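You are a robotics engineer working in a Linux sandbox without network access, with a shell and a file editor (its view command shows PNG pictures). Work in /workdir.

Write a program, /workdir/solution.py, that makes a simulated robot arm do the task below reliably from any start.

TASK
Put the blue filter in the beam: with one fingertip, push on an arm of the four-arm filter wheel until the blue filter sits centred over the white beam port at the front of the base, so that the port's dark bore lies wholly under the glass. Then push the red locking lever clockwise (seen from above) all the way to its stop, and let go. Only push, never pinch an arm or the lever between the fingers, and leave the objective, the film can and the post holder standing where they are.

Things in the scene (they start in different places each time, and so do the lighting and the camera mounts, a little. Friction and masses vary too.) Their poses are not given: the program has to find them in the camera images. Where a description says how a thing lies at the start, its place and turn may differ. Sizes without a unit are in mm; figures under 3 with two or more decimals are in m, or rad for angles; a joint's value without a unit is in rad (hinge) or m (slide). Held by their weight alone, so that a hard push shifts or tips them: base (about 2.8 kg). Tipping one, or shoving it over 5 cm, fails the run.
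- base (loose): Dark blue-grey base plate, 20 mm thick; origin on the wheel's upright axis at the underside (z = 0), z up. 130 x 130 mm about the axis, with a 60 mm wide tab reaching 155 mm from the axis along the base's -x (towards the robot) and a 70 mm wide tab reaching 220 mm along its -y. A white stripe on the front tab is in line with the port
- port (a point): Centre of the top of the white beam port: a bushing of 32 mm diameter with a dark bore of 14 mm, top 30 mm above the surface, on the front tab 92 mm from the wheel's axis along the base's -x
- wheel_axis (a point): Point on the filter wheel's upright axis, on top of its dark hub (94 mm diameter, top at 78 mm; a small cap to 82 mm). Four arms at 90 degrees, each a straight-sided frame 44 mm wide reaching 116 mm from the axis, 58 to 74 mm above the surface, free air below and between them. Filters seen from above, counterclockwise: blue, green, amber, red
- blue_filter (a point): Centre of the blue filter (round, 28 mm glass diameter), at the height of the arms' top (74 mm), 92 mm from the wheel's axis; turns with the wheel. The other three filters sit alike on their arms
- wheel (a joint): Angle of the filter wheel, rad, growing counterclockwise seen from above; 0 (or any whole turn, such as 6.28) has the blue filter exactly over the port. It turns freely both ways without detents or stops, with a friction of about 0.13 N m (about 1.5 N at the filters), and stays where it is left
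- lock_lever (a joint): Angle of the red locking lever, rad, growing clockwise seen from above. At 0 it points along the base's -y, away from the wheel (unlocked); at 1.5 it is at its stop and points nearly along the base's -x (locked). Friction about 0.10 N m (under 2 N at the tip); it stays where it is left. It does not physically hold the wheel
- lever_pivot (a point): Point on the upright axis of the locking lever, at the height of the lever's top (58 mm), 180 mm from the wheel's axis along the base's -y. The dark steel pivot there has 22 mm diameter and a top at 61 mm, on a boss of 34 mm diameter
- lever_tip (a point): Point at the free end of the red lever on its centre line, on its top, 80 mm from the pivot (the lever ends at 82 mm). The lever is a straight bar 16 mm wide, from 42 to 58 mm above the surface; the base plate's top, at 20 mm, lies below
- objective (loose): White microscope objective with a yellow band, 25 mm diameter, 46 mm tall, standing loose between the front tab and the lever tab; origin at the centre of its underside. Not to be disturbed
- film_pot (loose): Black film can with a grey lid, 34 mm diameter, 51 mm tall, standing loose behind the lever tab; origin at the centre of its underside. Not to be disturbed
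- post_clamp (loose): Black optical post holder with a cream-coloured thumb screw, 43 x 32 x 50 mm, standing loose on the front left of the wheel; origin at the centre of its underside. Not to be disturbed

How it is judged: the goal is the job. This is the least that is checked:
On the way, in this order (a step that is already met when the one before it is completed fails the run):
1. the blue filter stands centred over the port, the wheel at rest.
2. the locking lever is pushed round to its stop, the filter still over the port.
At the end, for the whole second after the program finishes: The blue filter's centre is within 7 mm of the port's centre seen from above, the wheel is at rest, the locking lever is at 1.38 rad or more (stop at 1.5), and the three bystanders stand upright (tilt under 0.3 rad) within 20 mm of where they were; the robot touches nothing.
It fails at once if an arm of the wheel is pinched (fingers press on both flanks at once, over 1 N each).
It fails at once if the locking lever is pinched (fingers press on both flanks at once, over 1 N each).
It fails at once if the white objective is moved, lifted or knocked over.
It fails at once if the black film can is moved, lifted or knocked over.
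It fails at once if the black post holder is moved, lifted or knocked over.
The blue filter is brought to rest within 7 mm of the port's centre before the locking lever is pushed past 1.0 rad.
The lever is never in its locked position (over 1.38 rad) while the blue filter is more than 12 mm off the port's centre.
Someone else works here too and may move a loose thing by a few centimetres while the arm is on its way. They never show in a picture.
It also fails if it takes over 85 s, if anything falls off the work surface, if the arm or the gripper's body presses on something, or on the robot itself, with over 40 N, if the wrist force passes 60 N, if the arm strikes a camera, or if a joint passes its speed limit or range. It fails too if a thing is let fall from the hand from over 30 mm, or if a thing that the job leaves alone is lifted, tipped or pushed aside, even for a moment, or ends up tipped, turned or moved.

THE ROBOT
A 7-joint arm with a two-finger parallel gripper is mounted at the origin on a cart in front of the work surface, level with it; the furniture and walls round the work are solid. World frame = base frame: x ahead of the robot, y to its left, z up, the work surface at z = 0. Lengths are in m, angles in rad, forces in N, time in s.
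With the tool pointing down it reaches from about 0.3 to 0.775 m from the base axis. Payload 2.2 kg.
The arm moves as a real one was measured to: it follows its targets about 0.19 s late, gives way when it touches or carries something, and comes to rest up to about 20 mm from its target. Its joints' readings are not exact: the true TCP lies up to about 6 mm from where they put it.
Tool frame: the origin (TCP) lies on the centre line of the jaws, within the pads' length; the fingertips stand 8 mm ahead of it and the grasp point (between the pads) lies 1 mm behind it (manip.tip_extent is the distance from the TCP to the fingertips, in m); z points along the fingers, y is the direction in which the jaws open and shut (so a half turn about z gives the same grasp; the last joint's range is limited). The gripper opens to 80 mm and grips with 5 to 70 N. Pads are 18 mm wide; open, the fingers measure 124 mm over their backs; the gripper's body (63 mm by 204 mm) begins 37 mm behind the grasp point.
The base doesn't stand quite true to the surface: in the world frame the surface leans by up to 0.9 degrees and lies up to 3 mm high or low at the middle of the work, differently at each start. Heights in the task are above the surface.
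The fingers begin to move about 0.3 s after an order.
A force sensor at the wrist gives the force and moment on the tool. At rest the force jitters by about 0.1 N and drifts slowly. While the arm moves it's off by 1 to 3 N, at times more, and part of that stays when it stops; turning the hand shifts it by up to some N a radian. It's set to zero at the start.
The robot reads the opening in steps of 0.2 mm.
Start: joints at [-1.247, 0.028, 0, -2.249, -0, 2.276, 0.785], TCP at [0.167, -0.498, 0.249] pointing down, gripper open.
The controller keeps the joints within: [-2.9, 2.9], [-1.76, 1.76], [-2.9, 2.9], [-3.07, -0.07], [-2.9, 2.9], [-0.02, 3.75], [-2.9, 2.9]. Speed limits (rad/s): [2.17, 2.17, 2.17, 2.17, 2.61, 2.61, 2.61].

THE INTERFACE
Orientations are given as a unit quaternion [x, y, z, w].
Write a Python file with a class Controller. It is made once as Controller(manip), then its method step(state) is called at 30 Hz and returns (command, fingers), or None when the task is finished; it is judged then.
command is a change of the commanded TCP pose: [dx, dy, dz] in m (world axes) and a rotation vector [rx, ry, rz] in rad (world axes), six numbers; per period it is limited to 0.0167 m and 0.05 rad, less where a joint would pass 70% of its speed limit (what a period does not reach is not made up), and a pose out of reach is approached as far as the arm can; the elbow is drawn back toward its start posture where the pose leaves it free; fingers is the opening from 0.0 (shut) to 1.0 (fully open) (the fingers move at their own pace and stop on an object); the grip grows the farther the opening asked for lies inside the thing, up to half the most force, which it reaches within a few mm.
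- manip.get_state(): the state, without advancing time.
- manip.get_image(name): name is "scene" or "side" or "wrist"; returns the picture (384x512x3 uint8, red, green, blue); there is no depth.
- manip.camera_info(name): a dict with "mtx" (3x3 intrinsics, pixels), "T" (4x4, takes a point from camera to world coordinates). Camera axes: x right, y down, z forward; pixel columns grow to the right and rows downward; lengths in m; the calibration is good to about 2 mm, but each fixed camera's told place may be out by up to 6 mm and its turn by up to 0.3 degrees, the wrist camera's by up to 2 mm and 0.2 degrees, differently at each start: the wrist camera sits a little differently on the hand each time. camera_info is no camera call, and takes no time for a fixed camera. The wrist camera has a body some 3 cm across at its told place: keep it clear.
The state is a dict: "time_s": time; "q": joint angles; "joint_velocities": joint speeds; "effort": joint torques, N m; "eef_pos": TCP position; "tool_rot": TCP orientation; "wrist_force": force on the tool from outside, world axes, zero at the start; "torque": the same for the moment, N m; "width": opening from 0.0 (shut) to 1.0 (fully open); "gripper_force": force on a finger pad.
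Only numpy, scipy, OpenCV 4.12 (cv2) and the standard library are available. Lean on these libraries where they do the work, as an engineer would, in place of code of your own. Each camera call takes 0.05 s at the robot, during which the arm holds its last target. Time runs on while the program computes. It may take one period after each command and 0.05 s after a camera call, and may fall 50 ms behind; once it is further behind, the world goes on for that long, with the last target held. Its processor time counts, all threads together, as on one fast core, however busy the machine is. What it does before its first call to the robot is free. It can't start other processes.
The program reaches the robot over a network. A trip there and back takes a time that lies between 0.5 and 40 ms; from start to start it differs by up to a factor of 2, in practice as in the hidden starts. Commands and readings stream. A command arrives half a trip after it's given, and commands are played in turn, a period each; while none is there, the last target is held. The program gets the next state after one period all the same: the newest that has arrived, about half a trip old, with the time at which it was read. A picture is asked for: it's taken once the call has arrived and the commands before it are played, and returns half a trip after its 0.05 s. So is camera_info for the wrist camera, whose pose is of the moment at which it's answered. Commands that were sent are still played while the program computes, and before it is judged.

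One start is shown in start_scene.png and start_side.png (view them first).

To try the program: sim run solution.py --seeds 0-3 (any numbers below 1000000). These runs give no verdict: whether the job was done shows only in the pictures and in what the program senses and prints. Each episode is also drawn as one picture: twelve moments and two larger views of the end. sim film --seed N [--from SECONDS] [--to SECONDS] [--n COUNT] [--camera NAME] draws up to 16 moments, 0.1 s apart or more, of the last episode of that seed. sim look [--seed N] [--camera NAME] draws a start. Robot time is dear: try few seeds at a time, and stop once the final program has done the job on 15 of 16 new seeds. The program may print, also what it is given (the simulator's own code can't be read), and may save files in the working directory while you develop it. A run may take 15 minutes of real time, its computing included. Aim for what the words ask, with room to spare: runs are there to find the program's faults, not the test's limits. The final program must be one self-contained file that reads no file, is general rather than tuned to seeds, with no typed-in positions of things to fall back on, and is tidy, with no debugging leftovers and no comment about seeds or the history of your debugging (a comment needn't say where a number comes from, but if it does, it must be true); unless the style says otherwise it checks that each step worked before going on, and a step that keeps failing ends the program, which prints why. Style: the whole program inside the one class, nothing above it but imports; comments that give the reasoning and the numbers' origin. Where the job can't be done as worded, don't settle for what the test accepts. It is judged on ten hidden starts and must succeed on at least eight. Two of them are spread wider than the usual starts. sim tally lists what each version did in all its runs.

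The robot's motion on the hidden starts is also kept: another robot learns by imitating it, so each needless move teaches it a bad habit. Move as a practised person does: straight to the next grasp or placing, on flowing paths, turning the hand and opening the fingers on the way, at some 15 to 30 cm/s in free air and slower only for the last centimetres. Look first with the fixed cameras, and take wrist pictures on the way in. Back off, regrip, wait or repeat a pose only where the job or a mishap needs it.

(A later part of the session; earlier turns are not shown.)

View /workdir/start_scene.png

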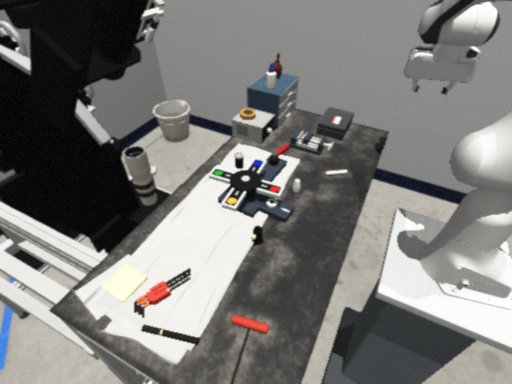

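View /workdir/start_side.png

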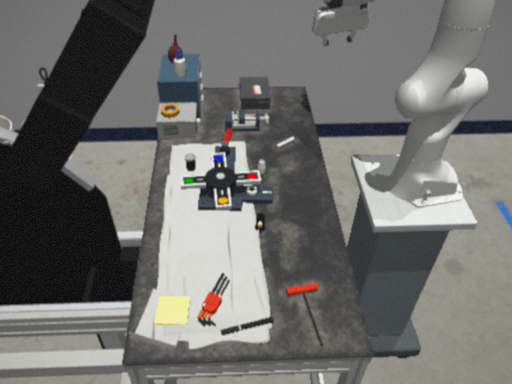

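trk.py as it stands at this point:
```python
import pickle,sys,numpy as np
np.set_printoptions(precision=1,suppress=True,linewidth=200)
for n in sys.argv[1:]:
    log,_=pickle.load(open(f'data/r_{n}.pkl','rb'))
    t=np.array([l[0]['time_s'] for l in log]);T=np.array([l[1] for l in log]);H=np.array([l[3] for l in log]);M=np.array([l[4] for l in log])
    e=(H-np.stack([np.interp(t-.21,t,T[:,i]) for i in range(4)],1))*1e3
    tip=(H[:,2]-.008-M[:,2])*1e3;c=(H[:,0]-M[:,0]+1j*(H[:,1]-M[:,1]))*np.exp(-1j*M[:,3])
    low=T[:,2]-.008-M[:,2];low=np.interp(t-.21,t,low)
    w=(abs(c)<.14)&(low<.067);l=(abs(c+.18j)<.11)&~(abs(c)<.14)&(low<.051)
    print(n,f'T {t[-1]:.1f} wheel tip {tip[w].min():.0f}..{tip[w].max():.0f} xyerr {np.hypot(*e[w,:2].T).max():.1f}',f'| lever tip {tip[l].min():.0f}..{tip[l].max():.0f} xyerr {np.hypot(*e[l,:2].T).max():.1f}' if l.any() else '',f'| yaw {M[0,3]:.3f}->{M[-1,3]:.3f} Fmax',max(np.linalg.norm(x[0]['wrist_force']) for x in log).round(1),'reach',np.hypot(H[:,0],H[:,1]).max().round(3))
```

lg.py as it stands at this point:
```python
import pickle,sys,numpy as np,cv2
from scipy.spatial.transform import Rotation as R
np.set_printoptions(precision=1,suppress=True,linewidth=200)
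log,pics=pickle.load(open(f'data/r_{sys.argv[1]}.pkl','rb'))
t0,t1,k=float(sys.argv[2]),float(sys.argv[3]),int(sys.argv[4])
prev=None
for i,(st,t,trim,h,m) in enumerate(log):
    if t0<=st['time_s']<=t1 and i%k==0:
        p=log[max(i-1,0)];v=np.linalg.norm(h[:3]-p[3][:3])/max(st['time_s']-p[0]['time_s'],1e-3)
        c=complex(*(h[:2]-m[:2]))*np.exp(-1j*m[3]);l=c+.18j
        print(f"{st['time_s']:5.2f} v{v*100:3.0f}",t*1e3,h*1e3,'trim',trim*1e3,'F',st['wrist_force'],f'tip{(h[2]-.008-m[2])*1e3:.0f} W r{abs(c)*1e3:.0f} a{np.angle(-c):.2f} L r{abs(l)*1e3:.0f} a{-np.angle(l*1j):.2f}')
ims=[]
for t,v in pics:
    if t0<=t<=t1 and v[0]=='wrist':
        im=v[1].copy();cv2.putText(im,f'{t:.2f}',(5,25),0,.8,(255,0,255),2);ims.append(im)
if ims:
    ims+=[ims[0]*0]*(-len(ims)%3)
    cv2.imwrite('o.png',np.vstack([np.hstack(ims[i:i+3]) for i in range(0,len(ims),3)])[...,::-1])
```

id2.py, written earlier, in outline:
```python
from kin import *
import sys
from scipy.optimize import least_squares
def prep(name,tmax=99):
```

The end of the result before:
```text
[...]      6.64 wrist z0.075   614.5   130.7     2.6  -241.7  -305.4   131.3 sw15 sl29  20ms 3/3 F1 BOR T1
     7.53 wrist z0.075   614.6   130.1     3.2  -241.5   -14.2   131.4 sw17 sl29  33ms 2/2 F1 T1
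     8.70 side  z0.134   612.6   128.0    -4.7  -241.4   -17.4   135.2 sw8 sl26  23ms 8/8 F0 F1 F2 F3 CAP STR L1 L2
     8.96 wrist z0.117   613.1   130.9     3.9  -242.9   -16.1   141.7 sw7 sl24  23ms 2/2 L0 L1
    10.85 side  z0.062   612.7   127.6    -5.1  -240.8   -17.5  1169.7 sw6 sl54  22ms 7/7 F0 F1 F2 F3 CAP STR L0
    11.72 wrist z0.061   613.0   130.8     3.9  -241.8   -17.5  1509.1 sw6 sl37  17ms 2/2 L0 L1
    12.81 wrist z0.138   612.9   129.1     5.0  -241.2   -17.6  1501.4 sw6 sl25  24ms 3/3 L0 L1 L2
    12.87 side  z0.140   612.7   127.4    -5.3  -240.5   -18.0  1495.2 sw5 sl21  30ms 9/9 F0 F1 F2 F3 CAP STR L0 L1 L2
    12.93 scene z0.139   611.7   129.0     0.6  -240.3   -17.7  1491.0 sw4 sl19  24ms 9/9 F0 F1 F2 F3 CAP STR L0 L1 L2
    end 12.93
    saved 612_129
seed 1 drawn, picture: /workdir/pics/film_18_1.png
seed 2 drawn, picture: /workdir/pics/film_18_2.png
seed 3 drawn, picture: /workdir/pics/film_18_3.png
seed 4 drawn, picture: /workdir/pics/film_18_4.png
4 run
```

```bash
cd /workdir; python3 trk.py 505_184 629_-3 680_41 612_129; python3 lg.py 505_184 6.3 8.6 2; echo;  python3 lg.py 680_41 4.5 12.2 3
```

View /workdir/pics/film_18_3.png

View /workdir/o.png

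```text
505_184 T 12.9 wheel tip 63..68 xyerr 10.8 | lever tip 48..53 xyerr 11.0 | yaw 0.676->0.674 Fmax 6.5 reach 0.687
629_-3 T 12.3 wheel tip 62..67 xyerr 7.8 | lever tip 44..51 xyerr 5.8 | yaw -0.729->-0.732 Fmax 4.3 reach 0.685
680_41 T 11.9 wheel tip 64..69 xyerr 10.0 | lever tip 47..52 xyerr 10.1 | yaw -0.188->-0.211 Fmax 5.2 reach 0.71
612_129 T 12.7 wheel tip 63..68 xyerr 8.9 | lever tip 48..51 xyerr 7.4 | yaw -0.240->-0.242 Fmax 6.7 reach 0.692
 6.31 v 13 [ 502.6   77.9   72.7 1502.6] [ 527.4   75.5   73.2 1690.9] trim [ -9.3  -0.8   1.2 -18. ] F [1.3 0.6 1.5] tip64 W r106 a1.05 L r103 a2.60
 6.38 v 13 [ 495.1   78.7   72.7 1445.5] [ 519.    74.7   73.  1629.8] trim [ -9.2  -0.4   1.1 -17.7] F [0.2 1.3 1.9] tip64 W r105 a0.97 L r111 a2.57
 6.44 v 12 [ 488.3   79.9   72.7 1393.2] [ 510.7   74.5   72.9 1569.2] trim [ -9.1  -0.1   1.1 -17.5] F [1.7 0.8 2.2] tip64 W r105 a0.89 L r119 a2.55
 6.51 v 12 [ 482.5   81.3   72.7 1347.8] [ 502.7   74.9   73.  1509.9] trim [ -9.    0.3   1.1 -17.3] F [ 1.3 -0.1  1.9] tip64 W r105 a0.81 L r126 a2.53
 6.58 v 12 [ 477.8   82.7   72.7 1310.3] [ 494.9   75.9   73.1 1453.4] trim [ -8.8   0.6   1.  -17.2] F [-0.2  0.7  2.7] tip64 W r105 a0.74 L r134 a2.52
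 6.71 v  9 [ 473.    84.6   72.9 1280.2] [ 481.8   78.9   73.2 1356.2] trim [ -8.6   0.9   1.  -17.4] F [-0.8 -1.5  3. ] tip64 W r107 a0.66 L r143 a2.51
 6.78 v  7 [ 468.9   86.6   73.1 1255.9] [ 477.    80.5   73.3 1326.8] trim [ -8.5   1.2   0.9 -18.4] F [-0.   0.7  0.8] tip64 W r107 a0.61 L r148 a2.51
 6.84 v  5 [ 465.6   88.3   73.2 1235.7] [ 473.5   81.8   73.3 1301.8] trim [ -8.2   1.3   0.8 -18.9] F [0.5 0.9 0.3] tip64 W r106 a0.57 L r152 a2.51
 6.91 v  5 [ 462.9   89.7   73.3 1218.3] [ 470.4   83.1   73.3 1276.1] trim [ -7.7   1.5   0.8 -18. ] F [ 0.1 -0.2  1.4] tip64 W r106 a0.54 L r155 a2.51
 6.97 v  5 [ 460.8   90.7   73.4 1203.9] [ 467.5   84.5   73.3 1251.9] trim [ -7.5   1.7   0.7 -17.1] F [-0.2  0.   2.1] tip64 W r106 a0.51 L r158 a2.52
 7.04 v  5 [ 459.3   91.5   73.4 1192.9] [ 464.7   85.9   73.3 1230.9] trim [ -7.3   1.9   0.7 -16.1] F [ 0.6 -0.2  1.7] tip64 W r106 a0.48 L r161 a2.52
 7.11 v  4 [ 458.3   92.    73.4 1186.1] [ 462.1   87.2   73.3 1213.1] trim [ -7.1   2.2   0.7 -15.2] F [-0.1  0.5  2.3] tip64 W r106 a0.45 L r164 a2.52
 7.17 v  3 [ 457.9   92.3   73.5 1182.9] [ 460.    88.4   73.2 1198.4] trim [ -7.    2.5   0.7 -14.3] F [-0.2  0.1  1.7] tip64 W r105 a0.43 L r166 a2.53
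 7.24 v  2 [ 457.7   92.4   73.5 1181.9] [ 458.5   89.4   73.1 1187.4] trim [ -6.9   2.7   0.8 -13.4] F [ 0.1 -0.5  1.5] tip64 W r105 a0.41 L r168 a2.53
 7.31 v  1 [ 457.7   92.4   73.5 1181.9] [ 457.6   90.    72.9 1180.4] trim [ -6.8   2.9   0.8 -12.7] F [-0.1 -0.3  2.2] tip63 W r105 a0.40 L r169 a2.53
 7.38 v  0 [ 457.7   92.4   73.5 1181.9] [ 457.4   90.2   72.8 1178.3] trim [ -6.7   3.2   0.9 -12. ] F [0.1 0.1 1.8] tip63 W r105 a0.40 L r169 a2.53
 7.44 v  0 [ 457.7   92.4   73.5 1181.9] [ 457.4   90.2   72.8 1178.4] trim [ -6.7   3.5   1.  -11.5] F [ 0.  -0.2  2. ] tip63 W r105 a0.40 L r169 a2.53
 7.58 v  0 [ 457.7   92.4   73.5 1181.9] [ 457.4   90.3   72.8 1178.5] trim [ -6.6   3.7   1.1 -11.1] F [ 0.1 -0.7  2. ] tip63 W r106 a0.41 L r169 a2.53
 7.64 v  0 [ 457.9   92.2   73.5 1181.9] [ 457.4   90.4   72.8 1178.8] trim [ -6.6   4.    1.1 -10.7] F [-0.3 -1.   1.8] tip63 W r106 a0.40 L r169 a2.53
 7.71 v  0 [ 458.7   91.2   74.  1181.9] [ 457.4   90.4   72.8 1178.9] trim [ -6.6   4.2   1.2 -10.4] F [-0.1 -0.9  1.8] tip63 W r106 a0.40 L r169 a2.53
 7.78 v  0 [ 460.5   89.1   75.3 1181.9] [ 457.3   90.6   72.8 1179.1] trim [ -6.5   4.4   1.3 -10. ] F [-0.3 -1.2  1.6] tip63 W r106 a0.40 L r169 a2.53
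 7.84 v  0 [ 462.9   86.2   78.3 1181.9] [ 457.3   90.7   72.8 1179.7] trim [-6.4  4.6  1.4 -9.8] F [-0.6 -1.   1.4] tip63 W r105 a0.40 L r169 a2.53
 7.91 v  0 [ 465.2   83.5   83.5 1181.9] [ 457.4   90.6   72.9 1181. ] trim [-6.3  4.7  1.5 -9.6] F [-0.3 -0.2  0.3] tip63 W r105 a0.40 L r169 a2.53
 7.97 v  2 [ 466.9   81.7   90.9 1183.4] [ 458.1   90.7   73.8 1183. ] trim [-6.1  4.6  1.6 -9.7] F [-0.4  1.3 -0.3] tip64 W r105 a0.41 L r169 a2.53
 8.04 v  5 [ 469.1   80.6   99.9 1191. ] [ 459.9   90.7   76.4 1185.4] trim [ -5.8   4.2   1.8 -10. ] F [-1.1  1.6 -1.1] tip66 W r104 a0.42 L r167 a2.54
 8.11 v  9 [ 473.8   79.2  109.5 1210.5] [ 461.9   90.2   81.1 1186.7] trim [ -5.4   3.5   2.  -10.6] F [-0.6  1.6 -0.8] tip71 W r104 a0.44 L r165 a2.54
 8.18 v 13 [ 483.    76.7  118.3 1245.7] [ 464.5   89.4   88.5 1189.2] trim [ -5.2   2.7   2.2 -11.3] F [-1.   1.3 -0.9] tip78 W r103 a0.47 L r162 a2.54
 8.24 v 18 [ 496.6   73.1  125.3 1294.6] [ 468.7   88.5   98.7 1196.1] trim [ -5.1   1.7   2.2 -12.1] F [-1.6  1.9 -1.3] tip89 W r103 a0.51 L r158 a2.54
 8.31 v 21 [ 513.3   68.5  130.  1351.5] [ 475.2   87.2  110.6 1214.1] trim [ -5.3   0.8   2.  -12.9] F [-2.4  2.7  0.5] tip101 W r102 a0.58 L r151 a2.54
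 8.38 v 23 [ 531.5   63.6  132.7 1411.3] [ 484.5   84.6  122.4 1245.1] trim [ -5.6  -0.1   1.4 -13.6] F [-1.5  1.8  2.4] tip112 W r102 a0.67 L r141 a2.54
 8.44 v 25 [ 550.1   58.6  134.  1471.4] [ 496.8   80.6  132.3 1285.7] trim [ -6.   -1.    0.5 -13.7] F [-1.7  1.9  0.1] tip122 W r104 a0.79 L r129 a2.54
 8.51 v 27 [ 568.7   53.6  134.4 1531.3] [ 511.5   75.   140.2 1332.3] trim [ -6.1  -1.7  -0.7 -12.8] F [-0.8  1.5  0.7] tip130 W r109 a0.93 L r113 a2.53
 8.57 v 28 [ 587.2   48.6  133.9 1590.9] [ 528.1   68.3  145.1 1384. ] trim [ -6.1  -2.2  -2.2 -10.8] F [-0.   2.   0.5] tip135 W r118 a1.07 L r95 a2.51

 4.55 v 13 [589.5  -7.5  73.9 443.9] [605.3 -27.9  78.5 585.5] trim [ -9.9  -1.7   5.1 -11. ] F [ 1.2 -0.2  0.5] tip69 W r100 a0.88 L r121 a2.59
 4.65 v 12 [586.3  -0.3  73.9 400.2] [596.8 -19.4  78.  516.9] trim [-10.3  -1.3   4.4 -13.2] F [ 1.2 -1.1  0.7] tip68 W r102 a0.76 L r132 a2.55
 4.82 v  8 [584.4   6.6  73.9 363.8] [586.9  -5.9  76.9 427.1] trim [-10.3  -0.8   3.8 -14.6] F [ 0.2 -0.4 -0.1] tip67 W r106 a0.62 L r146 a2.51
 4.92 v  5 [583.3  12.   73.8 336.5] [583.6  -0.6  76.4 396.6] trim [-10.   -0.4   3.3 -16.3] F [ 0.3 -0.9 -0.1] tip67 W r107 a0.56 L r152 a2.51
 5.02 v  4 [582.5  15.8  73.8 317.2] [581.6   3.3  75.6 363.3] trim [ -9.5  -0.1   2.9 -15.6] F [ 0.5 -1.6  0.7] tip66 W r107 a0.52 L r157 a2.51
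 5.12 v  5 [582.1  18.   73.8 305.5] [580.3   7.5  74.7 335.5] trim [ -8.9   0.6   2.7 -14.9] F [ 0.4 -2.1  1.1] tip65 W r107 a0.48 L r161 a2.51
 5.22 v  4 [582.   18.9  73.8 300.9] [579.4  11.7  74.1 316. ] trim [ -8.3   1.3   2.6 -14.4] F [-0.7 -2.   1.1] tip64 W r107 a0.44 L r165 a2.52
 5.32 v  3 [582.   19.1  73.8 300. ] [579.   15.   73.8 304.7] trim [ -7.8   1.9   2.6 -14. ] F [-0.7 -1.8  1.5] tip64 W r107 a0.41 L r169 a2.52
 5.42 v  1 [582.   19.1  73.8 299.8] [578.9  16.8  73.8 302.8] trim [ -7.2   2.3   2.6 -14. ] F [-1.  -1.3  1.3] tip64 W r106 a0.40 L r170 a2.53
 5.52 v  0 [582.   19.1  73.8 299.8] [578.9  17.1  73.7 303.6] trim [ -6.6   2.6   2.6 -14.6] F [-0.8 -1.   1.2] tip64 W r106 a0.39 L r171 a2.53
 5.68 v  0 [582.2  19.3  73.9 303.9] [578.9  17.1  73.7 303.6] trim [ -6.1   3.    2.6 -15.3] F [-0.7 -1.3  0.9] tip64 W r107 a0.40 L r170 a2.52
 5.78 v  0 [582.3  19.5  74.  303.9] [578.9  17.2  73.7 303.8] trim [ -5.5   3.3   2.6 -15.8] F [-0.5 -1.7  1. ] tip64 W r107 a0.40 L r170 a2.52
 5.88 v  0 [582.4  19.7  74.  303.9] [578.8  17.4  73.7 304. ] trim [ -4.9   3.7   2.6 -15.8] F [-0.6 -1.2  1.1] tip64 W r107 a0.40 L r170 a2.52
 5.98 v  0 [582.5  19.7  74.1 303.9] [578.8  17.6  73.7 303.9] trim [ -4.3   4.    2.7 -15.8] F [-0.7 -1.4  1.4] tip64 W r107 a0.40 L r170 a2.52
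 6.08 v  0 [582.5  19.7  74.1 303.9] [578.8  18.1  73.7 304. ] trim [ -3.7   4.3   2.7 -15.8] F [-0.7 -1.6  0.9] tip64 W r107 a0.39 L r171 a2.52
 6.18 v  0 [582.5  19.7  74.1 303.9] [578.8  18.5  73.7 304.1] trim [ -3.    4.6   2.8 -15.8] F [-0.5 -1.6  1.4] tip64 W r107 a0.39 L r171 a2.53
 6.28 v  0 [582.5  19.7  74.1 303.9] [578.8  18.9  73.7 304.1] trim [ -2.3   4.7   2.9 -15.9] F [-0.4 -1.4  1.1] tip64 W r107 a0.38 L r171 a2.53
 6.38 v  0 [582.5  19.7  74.1 303.9] [578.8  19.2  73.7 304. ] trim [ -1.7   4.8   2.9 -15.9] F [-0.8 -1.5  1.2] tip64 W r107 a0.38 L r172 a2.53
 6.55 v  0 [582.5  19.4  74.2 303.9] [578.9  19.4  73.7 303.6] trim [ -1.    4.9   3.  -15.8] F [-1.2 -1.5  0.9] tip64 W r107 a0.38 L r172 a2.53
 6.65 v  0 [582.1  17.   75.1 303.9] [578.9  19.4  73.7 303.5] trim [ -0.3   5.    3.1 -15.8] F [-1.3 -1.4  1. ] tip64 W r107 a0.38 L r172 a2.53
 6.75 v  0 [581.2  11.7  78.9 303.9] [579.   19.3  73.8 303.3] trim [  0.3   5.    3.1 -15.7] F [-0.8 -0.5  0.3] tip64 W r107 a0.38 L r172 a2.53
 6.85 v  1 [580.5   6.9  87.6 304.5] [579.3  18.7  74.1 302.2] trim [  0.9   4.9   3.3 -15.5] F [-0.5  0.2 -0.7] tip64 W r106 a0.39 L r171 a2.53
 6.95 v  5 [581.2   3.  100.6 315.2] [580.3  16.3  76.8 298.9] trim [  1.2   4.3   3.5 -14.7] F [-0.5  0.6 -1.4] tip67 W r106 a0.41 L r168 a2.53
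 7.05 v 11 [585.4  -5.9 114.6 355.6] [581.5  12.2  84.7 299.7] trim [  1.1   3.5   3.8 -13.8] F [-0.   0.2 -1.3] tip75 W r106 a0.45 L r164 a2.52
 7.15 v 19 [594.2 -24.2 125.4 431. ] [585.6   7.3  99.9 315.3] trim [  0.5   2.7   3.9 -13.7] F [ 0.6  0.6 -2.5] tip90 W r103 a0.51 L r158 a2.53
 7.25 v 23 [605.9 -48.6 131.4 523.9] [592.8  -0.9 119.1 357.8] trim [ -0.7   2.    3.2 -14.8] F [-0.   1.5  0.1] tip109 W r99 a0.61 L r148 a2.56
 7.35 v 24 [618.3 -74.5 133.7 619.4] [600.6 -16.9 134.1 426.3] trim [ -2.2   1.2   1.6 -15.8] F [-0.9  1.6  1.4] tip124 W r101 a0.79 L r130 a2.56
 7.45 v 28 [ 630.9 -100.5  133.7  714.8] [608.1 -41.2 141.1 509.1] trim [ -3.1   0.2  -0.2 -15.4] F [-0.3  1.3  1.2] tip131 W r111 a1.01 L r104 a2.54
 7.55 v 31 [ 643.1 -126.   132.   808.2] [616.3 -70.5 142.  597.5] trim [ -3.2  -0.2  -1.9 -13.6] F [ 0.1 -0.4 -0.6] tip132 W r129 a1.21 L r74 a2.48
 7.65 v 31 [ 654.5 -149.7  128.6  895.8] [ 625.9 -100.1  138.4  689.1] trim [ -2.7  -0.   -3.  -10.8] F [-1.5 -1.   0.5] tip128 W r152 a1.37 L r44 a2.37
 7.75 v 29 [ 664.5 -170.4  123.5  973.6] [ 636.8 -127.2  132.3  780.9] trim [-1.8  0.6 -3.2 -7.7] F [-1.  -0.6  0.1] tip122 W r174 a1.48 L r17 a2.00
 7.91 v 23 [ 672.9 -187.8  116.5 1037.5] [ 654.1 -162.6  120.1  911.9] trim [-0.8  1.1 -2.3 -4.1] F [-0.8 -1.3  0.7] tip110 W r204 a1.61 L r25 a-0.32
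 8.01 v 17 [ 679.  -200.5  107.2 1077.4] [ 662.  -177.5  112.1  964.8] trim [ 0.1  1.6 -0.8  0.9] F [-0.4 -0.9  0. ] tip102 W r218 a1.65 L r41 a-0.46
 8.17 v 14 [ 680.9 -207.6   96.9 1092. ] [ 673.  -194.6  100.7 1048.1] trim [0.7 1.8 1.4 2.8] F [-0.  -1.  -0.3] tip90 W r235 a1.72 L r62 a-0.58
 8.27 v 10 [ 679.6 -210.4   87.1 1094.1] [ 677.5 -202.1   93.8 1073.7] trim [1.1 1.7 3.4 4.8] F [-0.7 -0.1  0.4] tip83 W r242 a1.74 L r71 a-0.60
 8.37 v  7 [ 676.9 -211.6   78.2 1094.1] [ 678.8 -206.7   87.6 1089.1] trim [1.5 1.8 5.5 5.4] F [ 0.1 -1.1  0.8] tip77 W r247 a1.74 L r76 a-0.59
 8.47 v  7 [ 673.8 -212.6   70.  1094.1] [ 676.7 -208.5   80.7 1094.1] trim [2.  1.5 6.9 5.5] F [-0.3 -0.5  0.1] tip70 W r249 a1.73 L r77 a-0.56
 8.57 v  6 [ 669.7 -213.6   63.1 1094.1] [ 675.6 -209.    74.1 1094.6] trim [2.4 1.1 8.  5.4] F [ 0.2 -0.2 -0.3] tip64 W r249 a1.73 L r77 a-0.54
 8.67 v  6 [ 663.5 -214.6   59.3 1093.9] [ 674.5 -209.2   68.  1095.6] trim [2.4 0.6 8.6 5.2] F [-0.3 -0.1  0.2] tip57 W r249 a1.73 L r77 a-0.53
 8.77 v  4 [ 655.4 -215.6   58.2 1085.4] [ 673.1 -210.1   64.  1097.6] trim [ 2.  -0.   8.8  4.7] F [-0.6  0.4 -0.2] tip53 W r250 a1.72 L r77 a-0.51
 8.87 v  5 [ 646.5 -215.7   58.2 1046. ] [ 670.9 -212.4   61.7 1095.9] trim [ 1.1 -0.5  8.5  4.1] F [-0.3 -0.2 -0.7] tip51 W r253 a1.71 L r79 a-0.47
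 8.97 v  7 [ 637.8 -214.3   58.2  961.5] [ 665.4 -215.4   60.5 1087.4] trim [-0.5 -0.6  8.   4. ] F [ 1.  -0.6 -1. ] tip50 W r256 a1.69 L r80 a-0.39
 9.07 v  9 [ 629.3 -211.6   58.2  848.4] [ 657.5 -217.    60.5 1052. ] trim [-2.2 -0.5  7.6  3.9] F [ 0.6  0.4 -0.2] tip50 W r258 a1.66 L r80 a-0.29
 9.17 v 10 [ 621.2 -207.8   58.2  727.4] [ 648.  -216.8   61.   978.4] trim [-4.  -0.1  7.2  3.1] F [ 0.7 -0.1  0.8] tip50 W r259 a1.62 L r80 a-0.17
 9.27 v 10 [ 613.6 -203.1   58.2  604.6] [ 638.6 -215.7   61.2  877.5] trim [-5.6  0.4  6.6  0.7] F [ 0.5 -1.3 -1.2] tip51 W r259 a1.59 L r79 a-0.05
 9.37 v 10 [ 606.7 -197.6   58.2  480.5] [ 628.7 -213.6   60.9  762.6] trim [-6.9  1.3  6.1 -3.2] F [-0.1 -2.1  0. ] tip50 W r259 a1.55 L r79 a0.07
 9.47 v 10 [ 600.6 -191.3   58.2  355.6] [ 618.9 -210.1   60.7  640. ] trim [-7.8  2.4  5.6 -7.4] F [ 0.2 -3.7  0.7] tip50 W r258 a1.51 L r79 a0.20
 9.57 v 11 [ 595.3 -184.4   58.2  231.2] [ 609.7 -204.9   60.4  513.1] trim [ -8.4   3.6   5.2 -11.3] F [ 0.2 -4.4  1.5] tip50 W r255 a1.47 L r78 a0.34
 9.67 v 11 [ 591.1 -177.4   58.2  110.8] [ 601.4 -198.1   60.1  384.5] trim [ -8.5   4.8   4.8 -14.5] F [-0.4 -3.7  0.9] tip50 W r251 a1.43 L r77 a0.48
 9.77 v 11 [ 588.  -170.8   58.2    1.5] [ 594.3 -190.1   59.7  256.6] trim [ -8.4   5.8   4.5 -17. ] F [-0.6 -2.6  1.2] tip49 W r246 a1.39 L r76 a0.62
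 9.87 v 10 [ 586.  -165.    58.2  -90.9] [ 588.6 -181.6   59.2  133.7] trim [ -7.9   6.5   4.3 -19.1] F [-1.3 -2.5  0.7] tip49 W r240 a1.36 L r75 a0.75
10.03 v  8 [ 583.6 -159.7   58.1 -172.7] [ 582.7 -168.6   58.6  -36.6] trim [ -7.2   6.8   4.2 -20.8] F [-2.3 -1.4  0.1] tip48 W r230 a1.34 L r69 a0.88
10.12 v  6 [ 581.1 -154.8   57.9 -245.1] [ 580.9 -162.3   58.4 -103.8] trim [ -6.4   6.8   4.1 -23.8] F [-2.1 -1.2  0.3] tip48 W r226 a1.32 L r68 a0.97
10.22 v  4 [ 579.6 -151.1   57.8 -301.6] [ 579.3 -158.2   58.3 -174.2] trim [ -5.6   6.4   4.1 -23.2] F [-0.9 -2.1  1.3] tip48 W r223 a1.30 L r68 a1.04
10.32 v  4 [ 578.9 -148.6   57.8 -339.3] [ 578.  -154.5   58.3 -244.1] trim [ -4.9   6.2   4.1 -22. ] F [-1.7 -2.6  0.6] tip48 W r220 a1.29 L r68 a1.09
10.43 v  4 [ 578.6 -147.5   57.8 -356.3] [ 577.2 -150.7   58.2 -300.6] trim [ -4.4   6.1   4.  -21.1] F [-2.2 -2.2  0.7] tip48 W r217 a1.28 L r68 a1.15
10.53 v  0 [ 578.5 -147.3   57.8 -360.2] [ 576.7 -149.9   58.2 -340.2] trim [ -4.    6.1   3.9 -20.5] F [-2.4 -3.3  1.7] tip48 W r217 a1.28 L r69 a1.16
10.62 v  0 [ 578.5 -147.2   57.8 -360.7] [ 576.5 -150.    58.1 -361.1] trim [ -3.6   6.5   3.9 -19.5] F [-2.6 -3.1  1.5] tip48 W r217 a1.27 L r69 a1.16
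10.72 v  0 [ 578.4 -147.2   57.8 -360.7] [ 576.4 -150.    58.1 -365. ] trim [ -3.2   7.    3.8 -18.5] F [-2.5 -3.2  1.7] tip48 W r217 a1.27 L r69 a1.16
10.89 v  0 [ 578.4 -147.3   57.8 -360.7] [ 576.4 -150.    58.1 -365. ] trim [ -2.9   7.5   3.7 -17.7] F [-2.6 -3.2  1.9] tip47 W r218 a1.28 L r70 a1.15
10.99 v  0 [ 578.2 -148.8   58.3 -360.7] [ 576.4 -150.    58.1 -365. ] trim [ -2.5   8.    3.7 -17. ] F [-2.6 -3.2  1.9] tip47 W r218 a1.28 L r70 a1.15
11.09 v  0 [ 577.4 -153.3   60.9 -360.7] [ 576.4 -150.    58.1 -362.9] trim [ -2.2   8.5   3.6 -16.4] F [-2.4 -3.2  1.6] tip47 W r218 a1.28 L r70 a1.15
11.19 v  0 [ 576.5 -158.7   67.8 -360.7] [ 576.5 -150.2   58.4 -358.9] trim [ -1.8   8.9   3.6 -16.5] F [-1.4 -1.6 -0.5] tip47 W r218 a1.28 L r70 a1.14
11.29 v  3 [ 576.  -161.5   79.3 -360.7] [ 577.  -150.6   59.7 -356.1] trim [ -1.6   8.7   3.6 -17.2] F [-0.8  0.  -1.3] tip49 W r218 a1.28 L r69 a1.14
11.39 v  8 [ 576.  -162.    92.9 -360.7] [ 578.6 -151.9   65.6 -353.7] trim [ -1.8   7.8   3.9 -18.3] F [-0.1  0.  -1.4] tip55 W r219 a1.29 L r68 a1.11
11.49 v 14 [ 576.  -162.   106.8 -360.7] [ 579.5 -153.5   77.1 -357.2] trim [ -2.4   6.5   4.1 -19.3] F [-0.9 -0.4 -1. ] tip66 W r220 a1.30 L r68 a1.09
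11.59 v 17 [ 576.  -162.   119.3 -360.7] [ 580.6 -154.6   93.2 -363.5] trim [ -3.1   5.1   4.  -19.1] F [-0.2  0.  -0.7] tip82 W r220 a1.30 L r67 a1.07
11.69 v 17 [ 576.  -162.   127.5 -360.7] [ 581.3 -155.7  110.7 -366.6] trim [ -4.1   3.9   3.2 -18.2] F [0.1 0.7 0. ] tip100 W r221 a1.31 L r66 a1.05
11.79 v 14 [ 576.  -162.   130.6 -360.7] [ 581.7 -157.4  126.  -366.9] trim [ -5.1   3.    2.  -17.1] F [-0.9  0.3  0.4] tip115 W r222 a1.31 L r67 a1.02
11.89 v  7 [ 576.  -162.   131.  -360.7] [ 581.2 -159.5  135.2 -366.6] trim [ -6.1   2.4   0.4 -16. ] F [0.7 0.2 1. ] tip124 W r224 a1.31 L r68 a0.99
```

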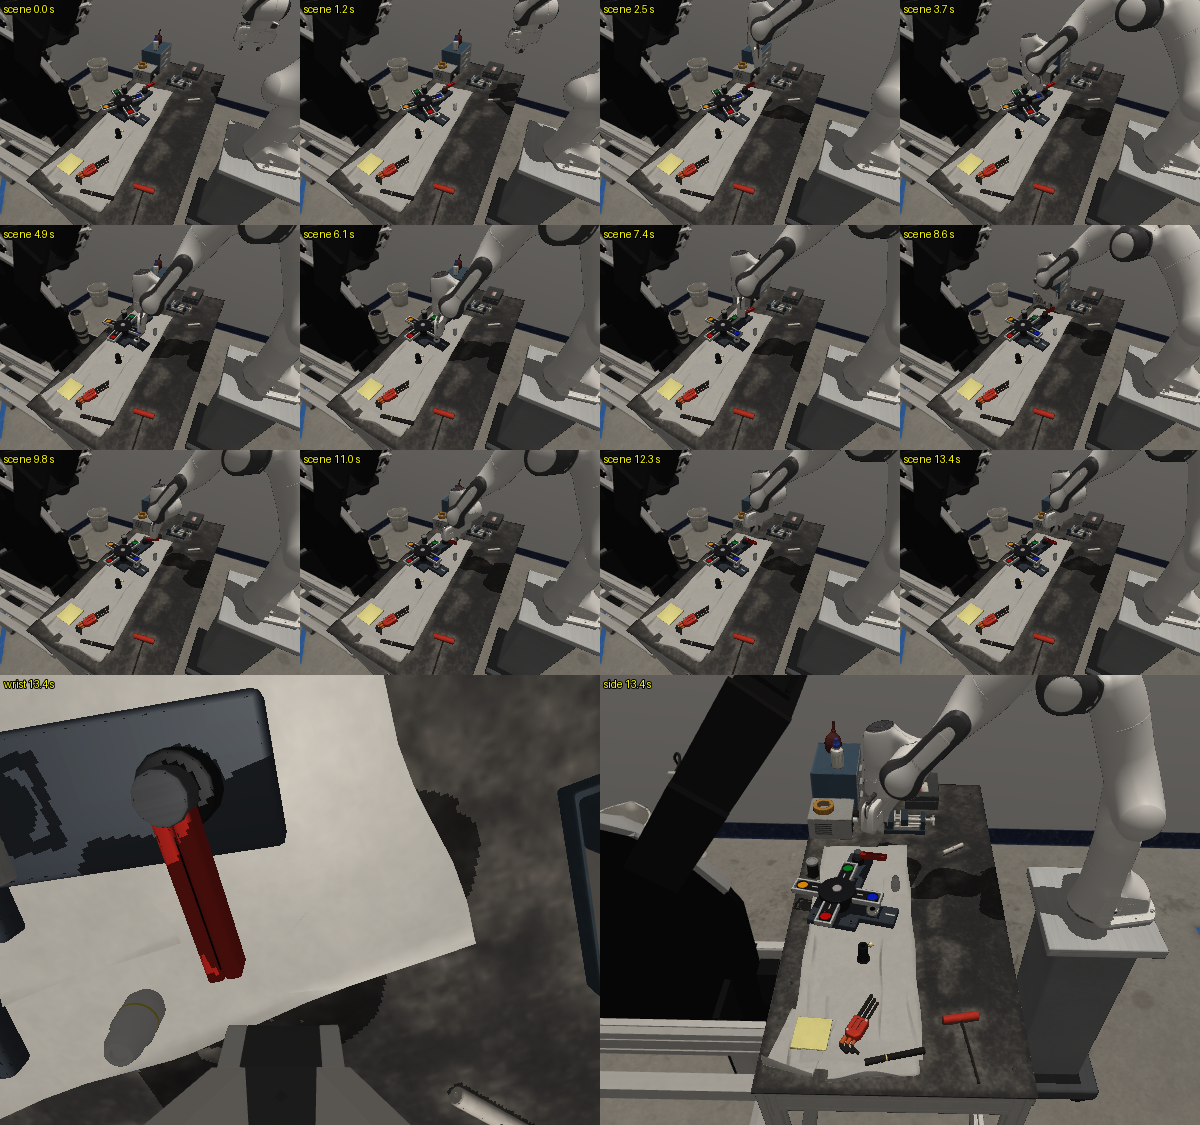

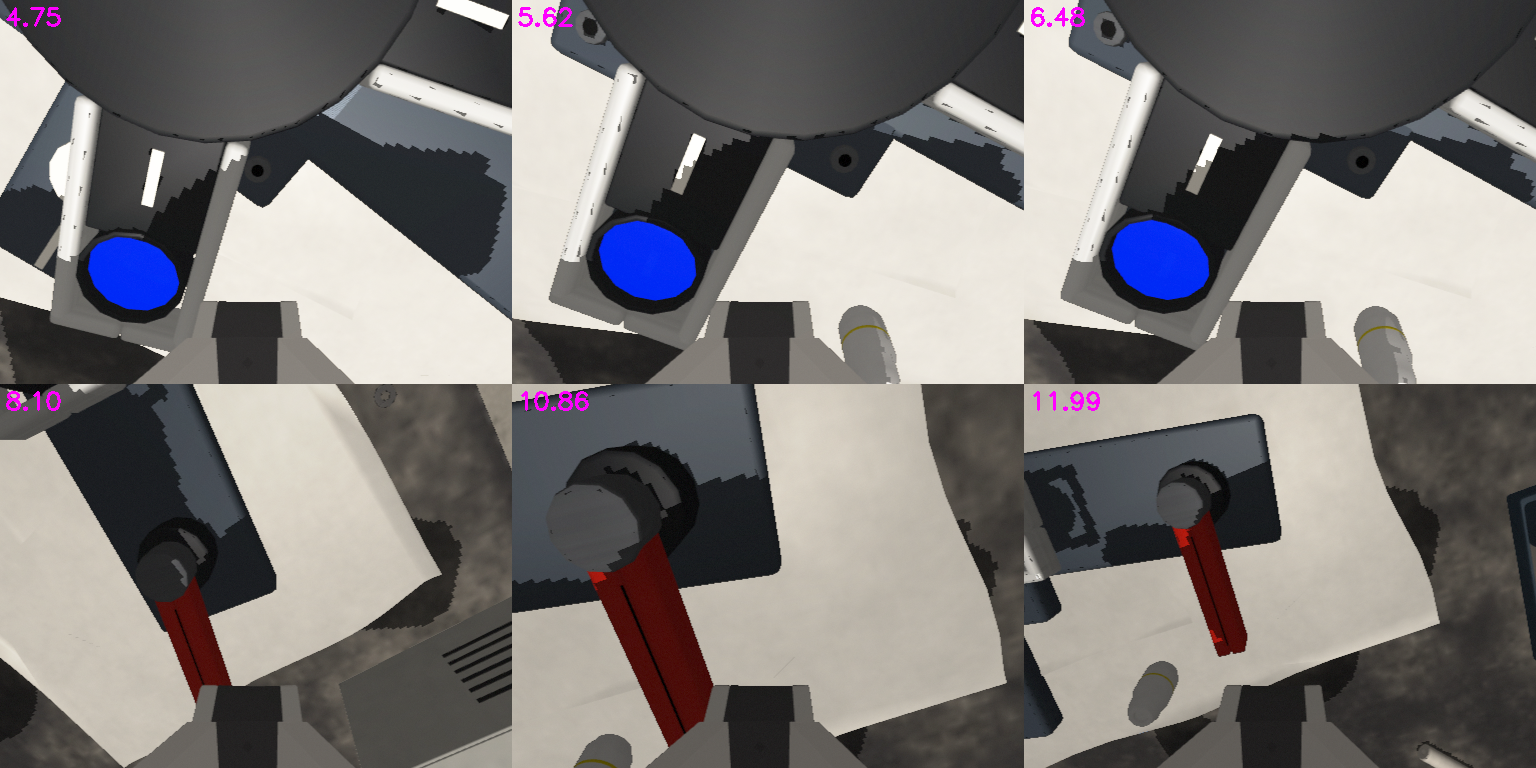

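```bash
cd /workdir; cat > id6.py <<'E'
from id2 import *
from scipy.ndimage import gaussian_filter1d as gf
Ds=[prep('r_'+n) for n in sys.argv[1:]]
X=[];Y=[]
for D in Ds:
    qd=gf(D['q'],2,axis=0,order=1,mode='nearest')*60
    cmd=np.stack([np.interp(D['t']-.177,D['t'],D['cmd'][:,i]) for i in range(6)],1)
    e=(cmd-D['act']);W=np.array([1,1,1,.0,.0,.1])
    A=np.concatenate([D['J']*qd[:,None,:],D['J']*np.tanh(qd/.02)[:,None,:],np.broadcast_to(np.eye(6)[:,:3],(len(e),6,3))],2)
    ok=np.abs(qd[:,[1,3]]).min(1)>.03
    X.append((A*W[:,None])[ok].reshape(-1,17));Y.append((e*W)[ok].ravel())
X=np.vstack(X);Y=np.concatenate(Y)
x=np.linalg.solve(X.T@X+np.eye(17)*.5,X.T@Y);print(x[:7]*1e3,x[7:14]*1e3,x[14:]*1e3);print(Y.reshape(-1,6).std(0)*1e3,(Y-X@x).reshape(-1,6).std(0)*1e3)
E
python3 id6.py 489_142 505_184 629_-3 680_41 612_129
```

```text
[ 4.4 12.3  5.2  9.6  0.8 16.9  7.9] [ 1.5 -3.   0.4 -0.8  4.3 -5.7  1.2] [-2.3  0.3  3.3]
[4.3 3.6 4.4 0.  0.  1.3] [3.6 3.2 4.7 0.  0.  0.9]
```

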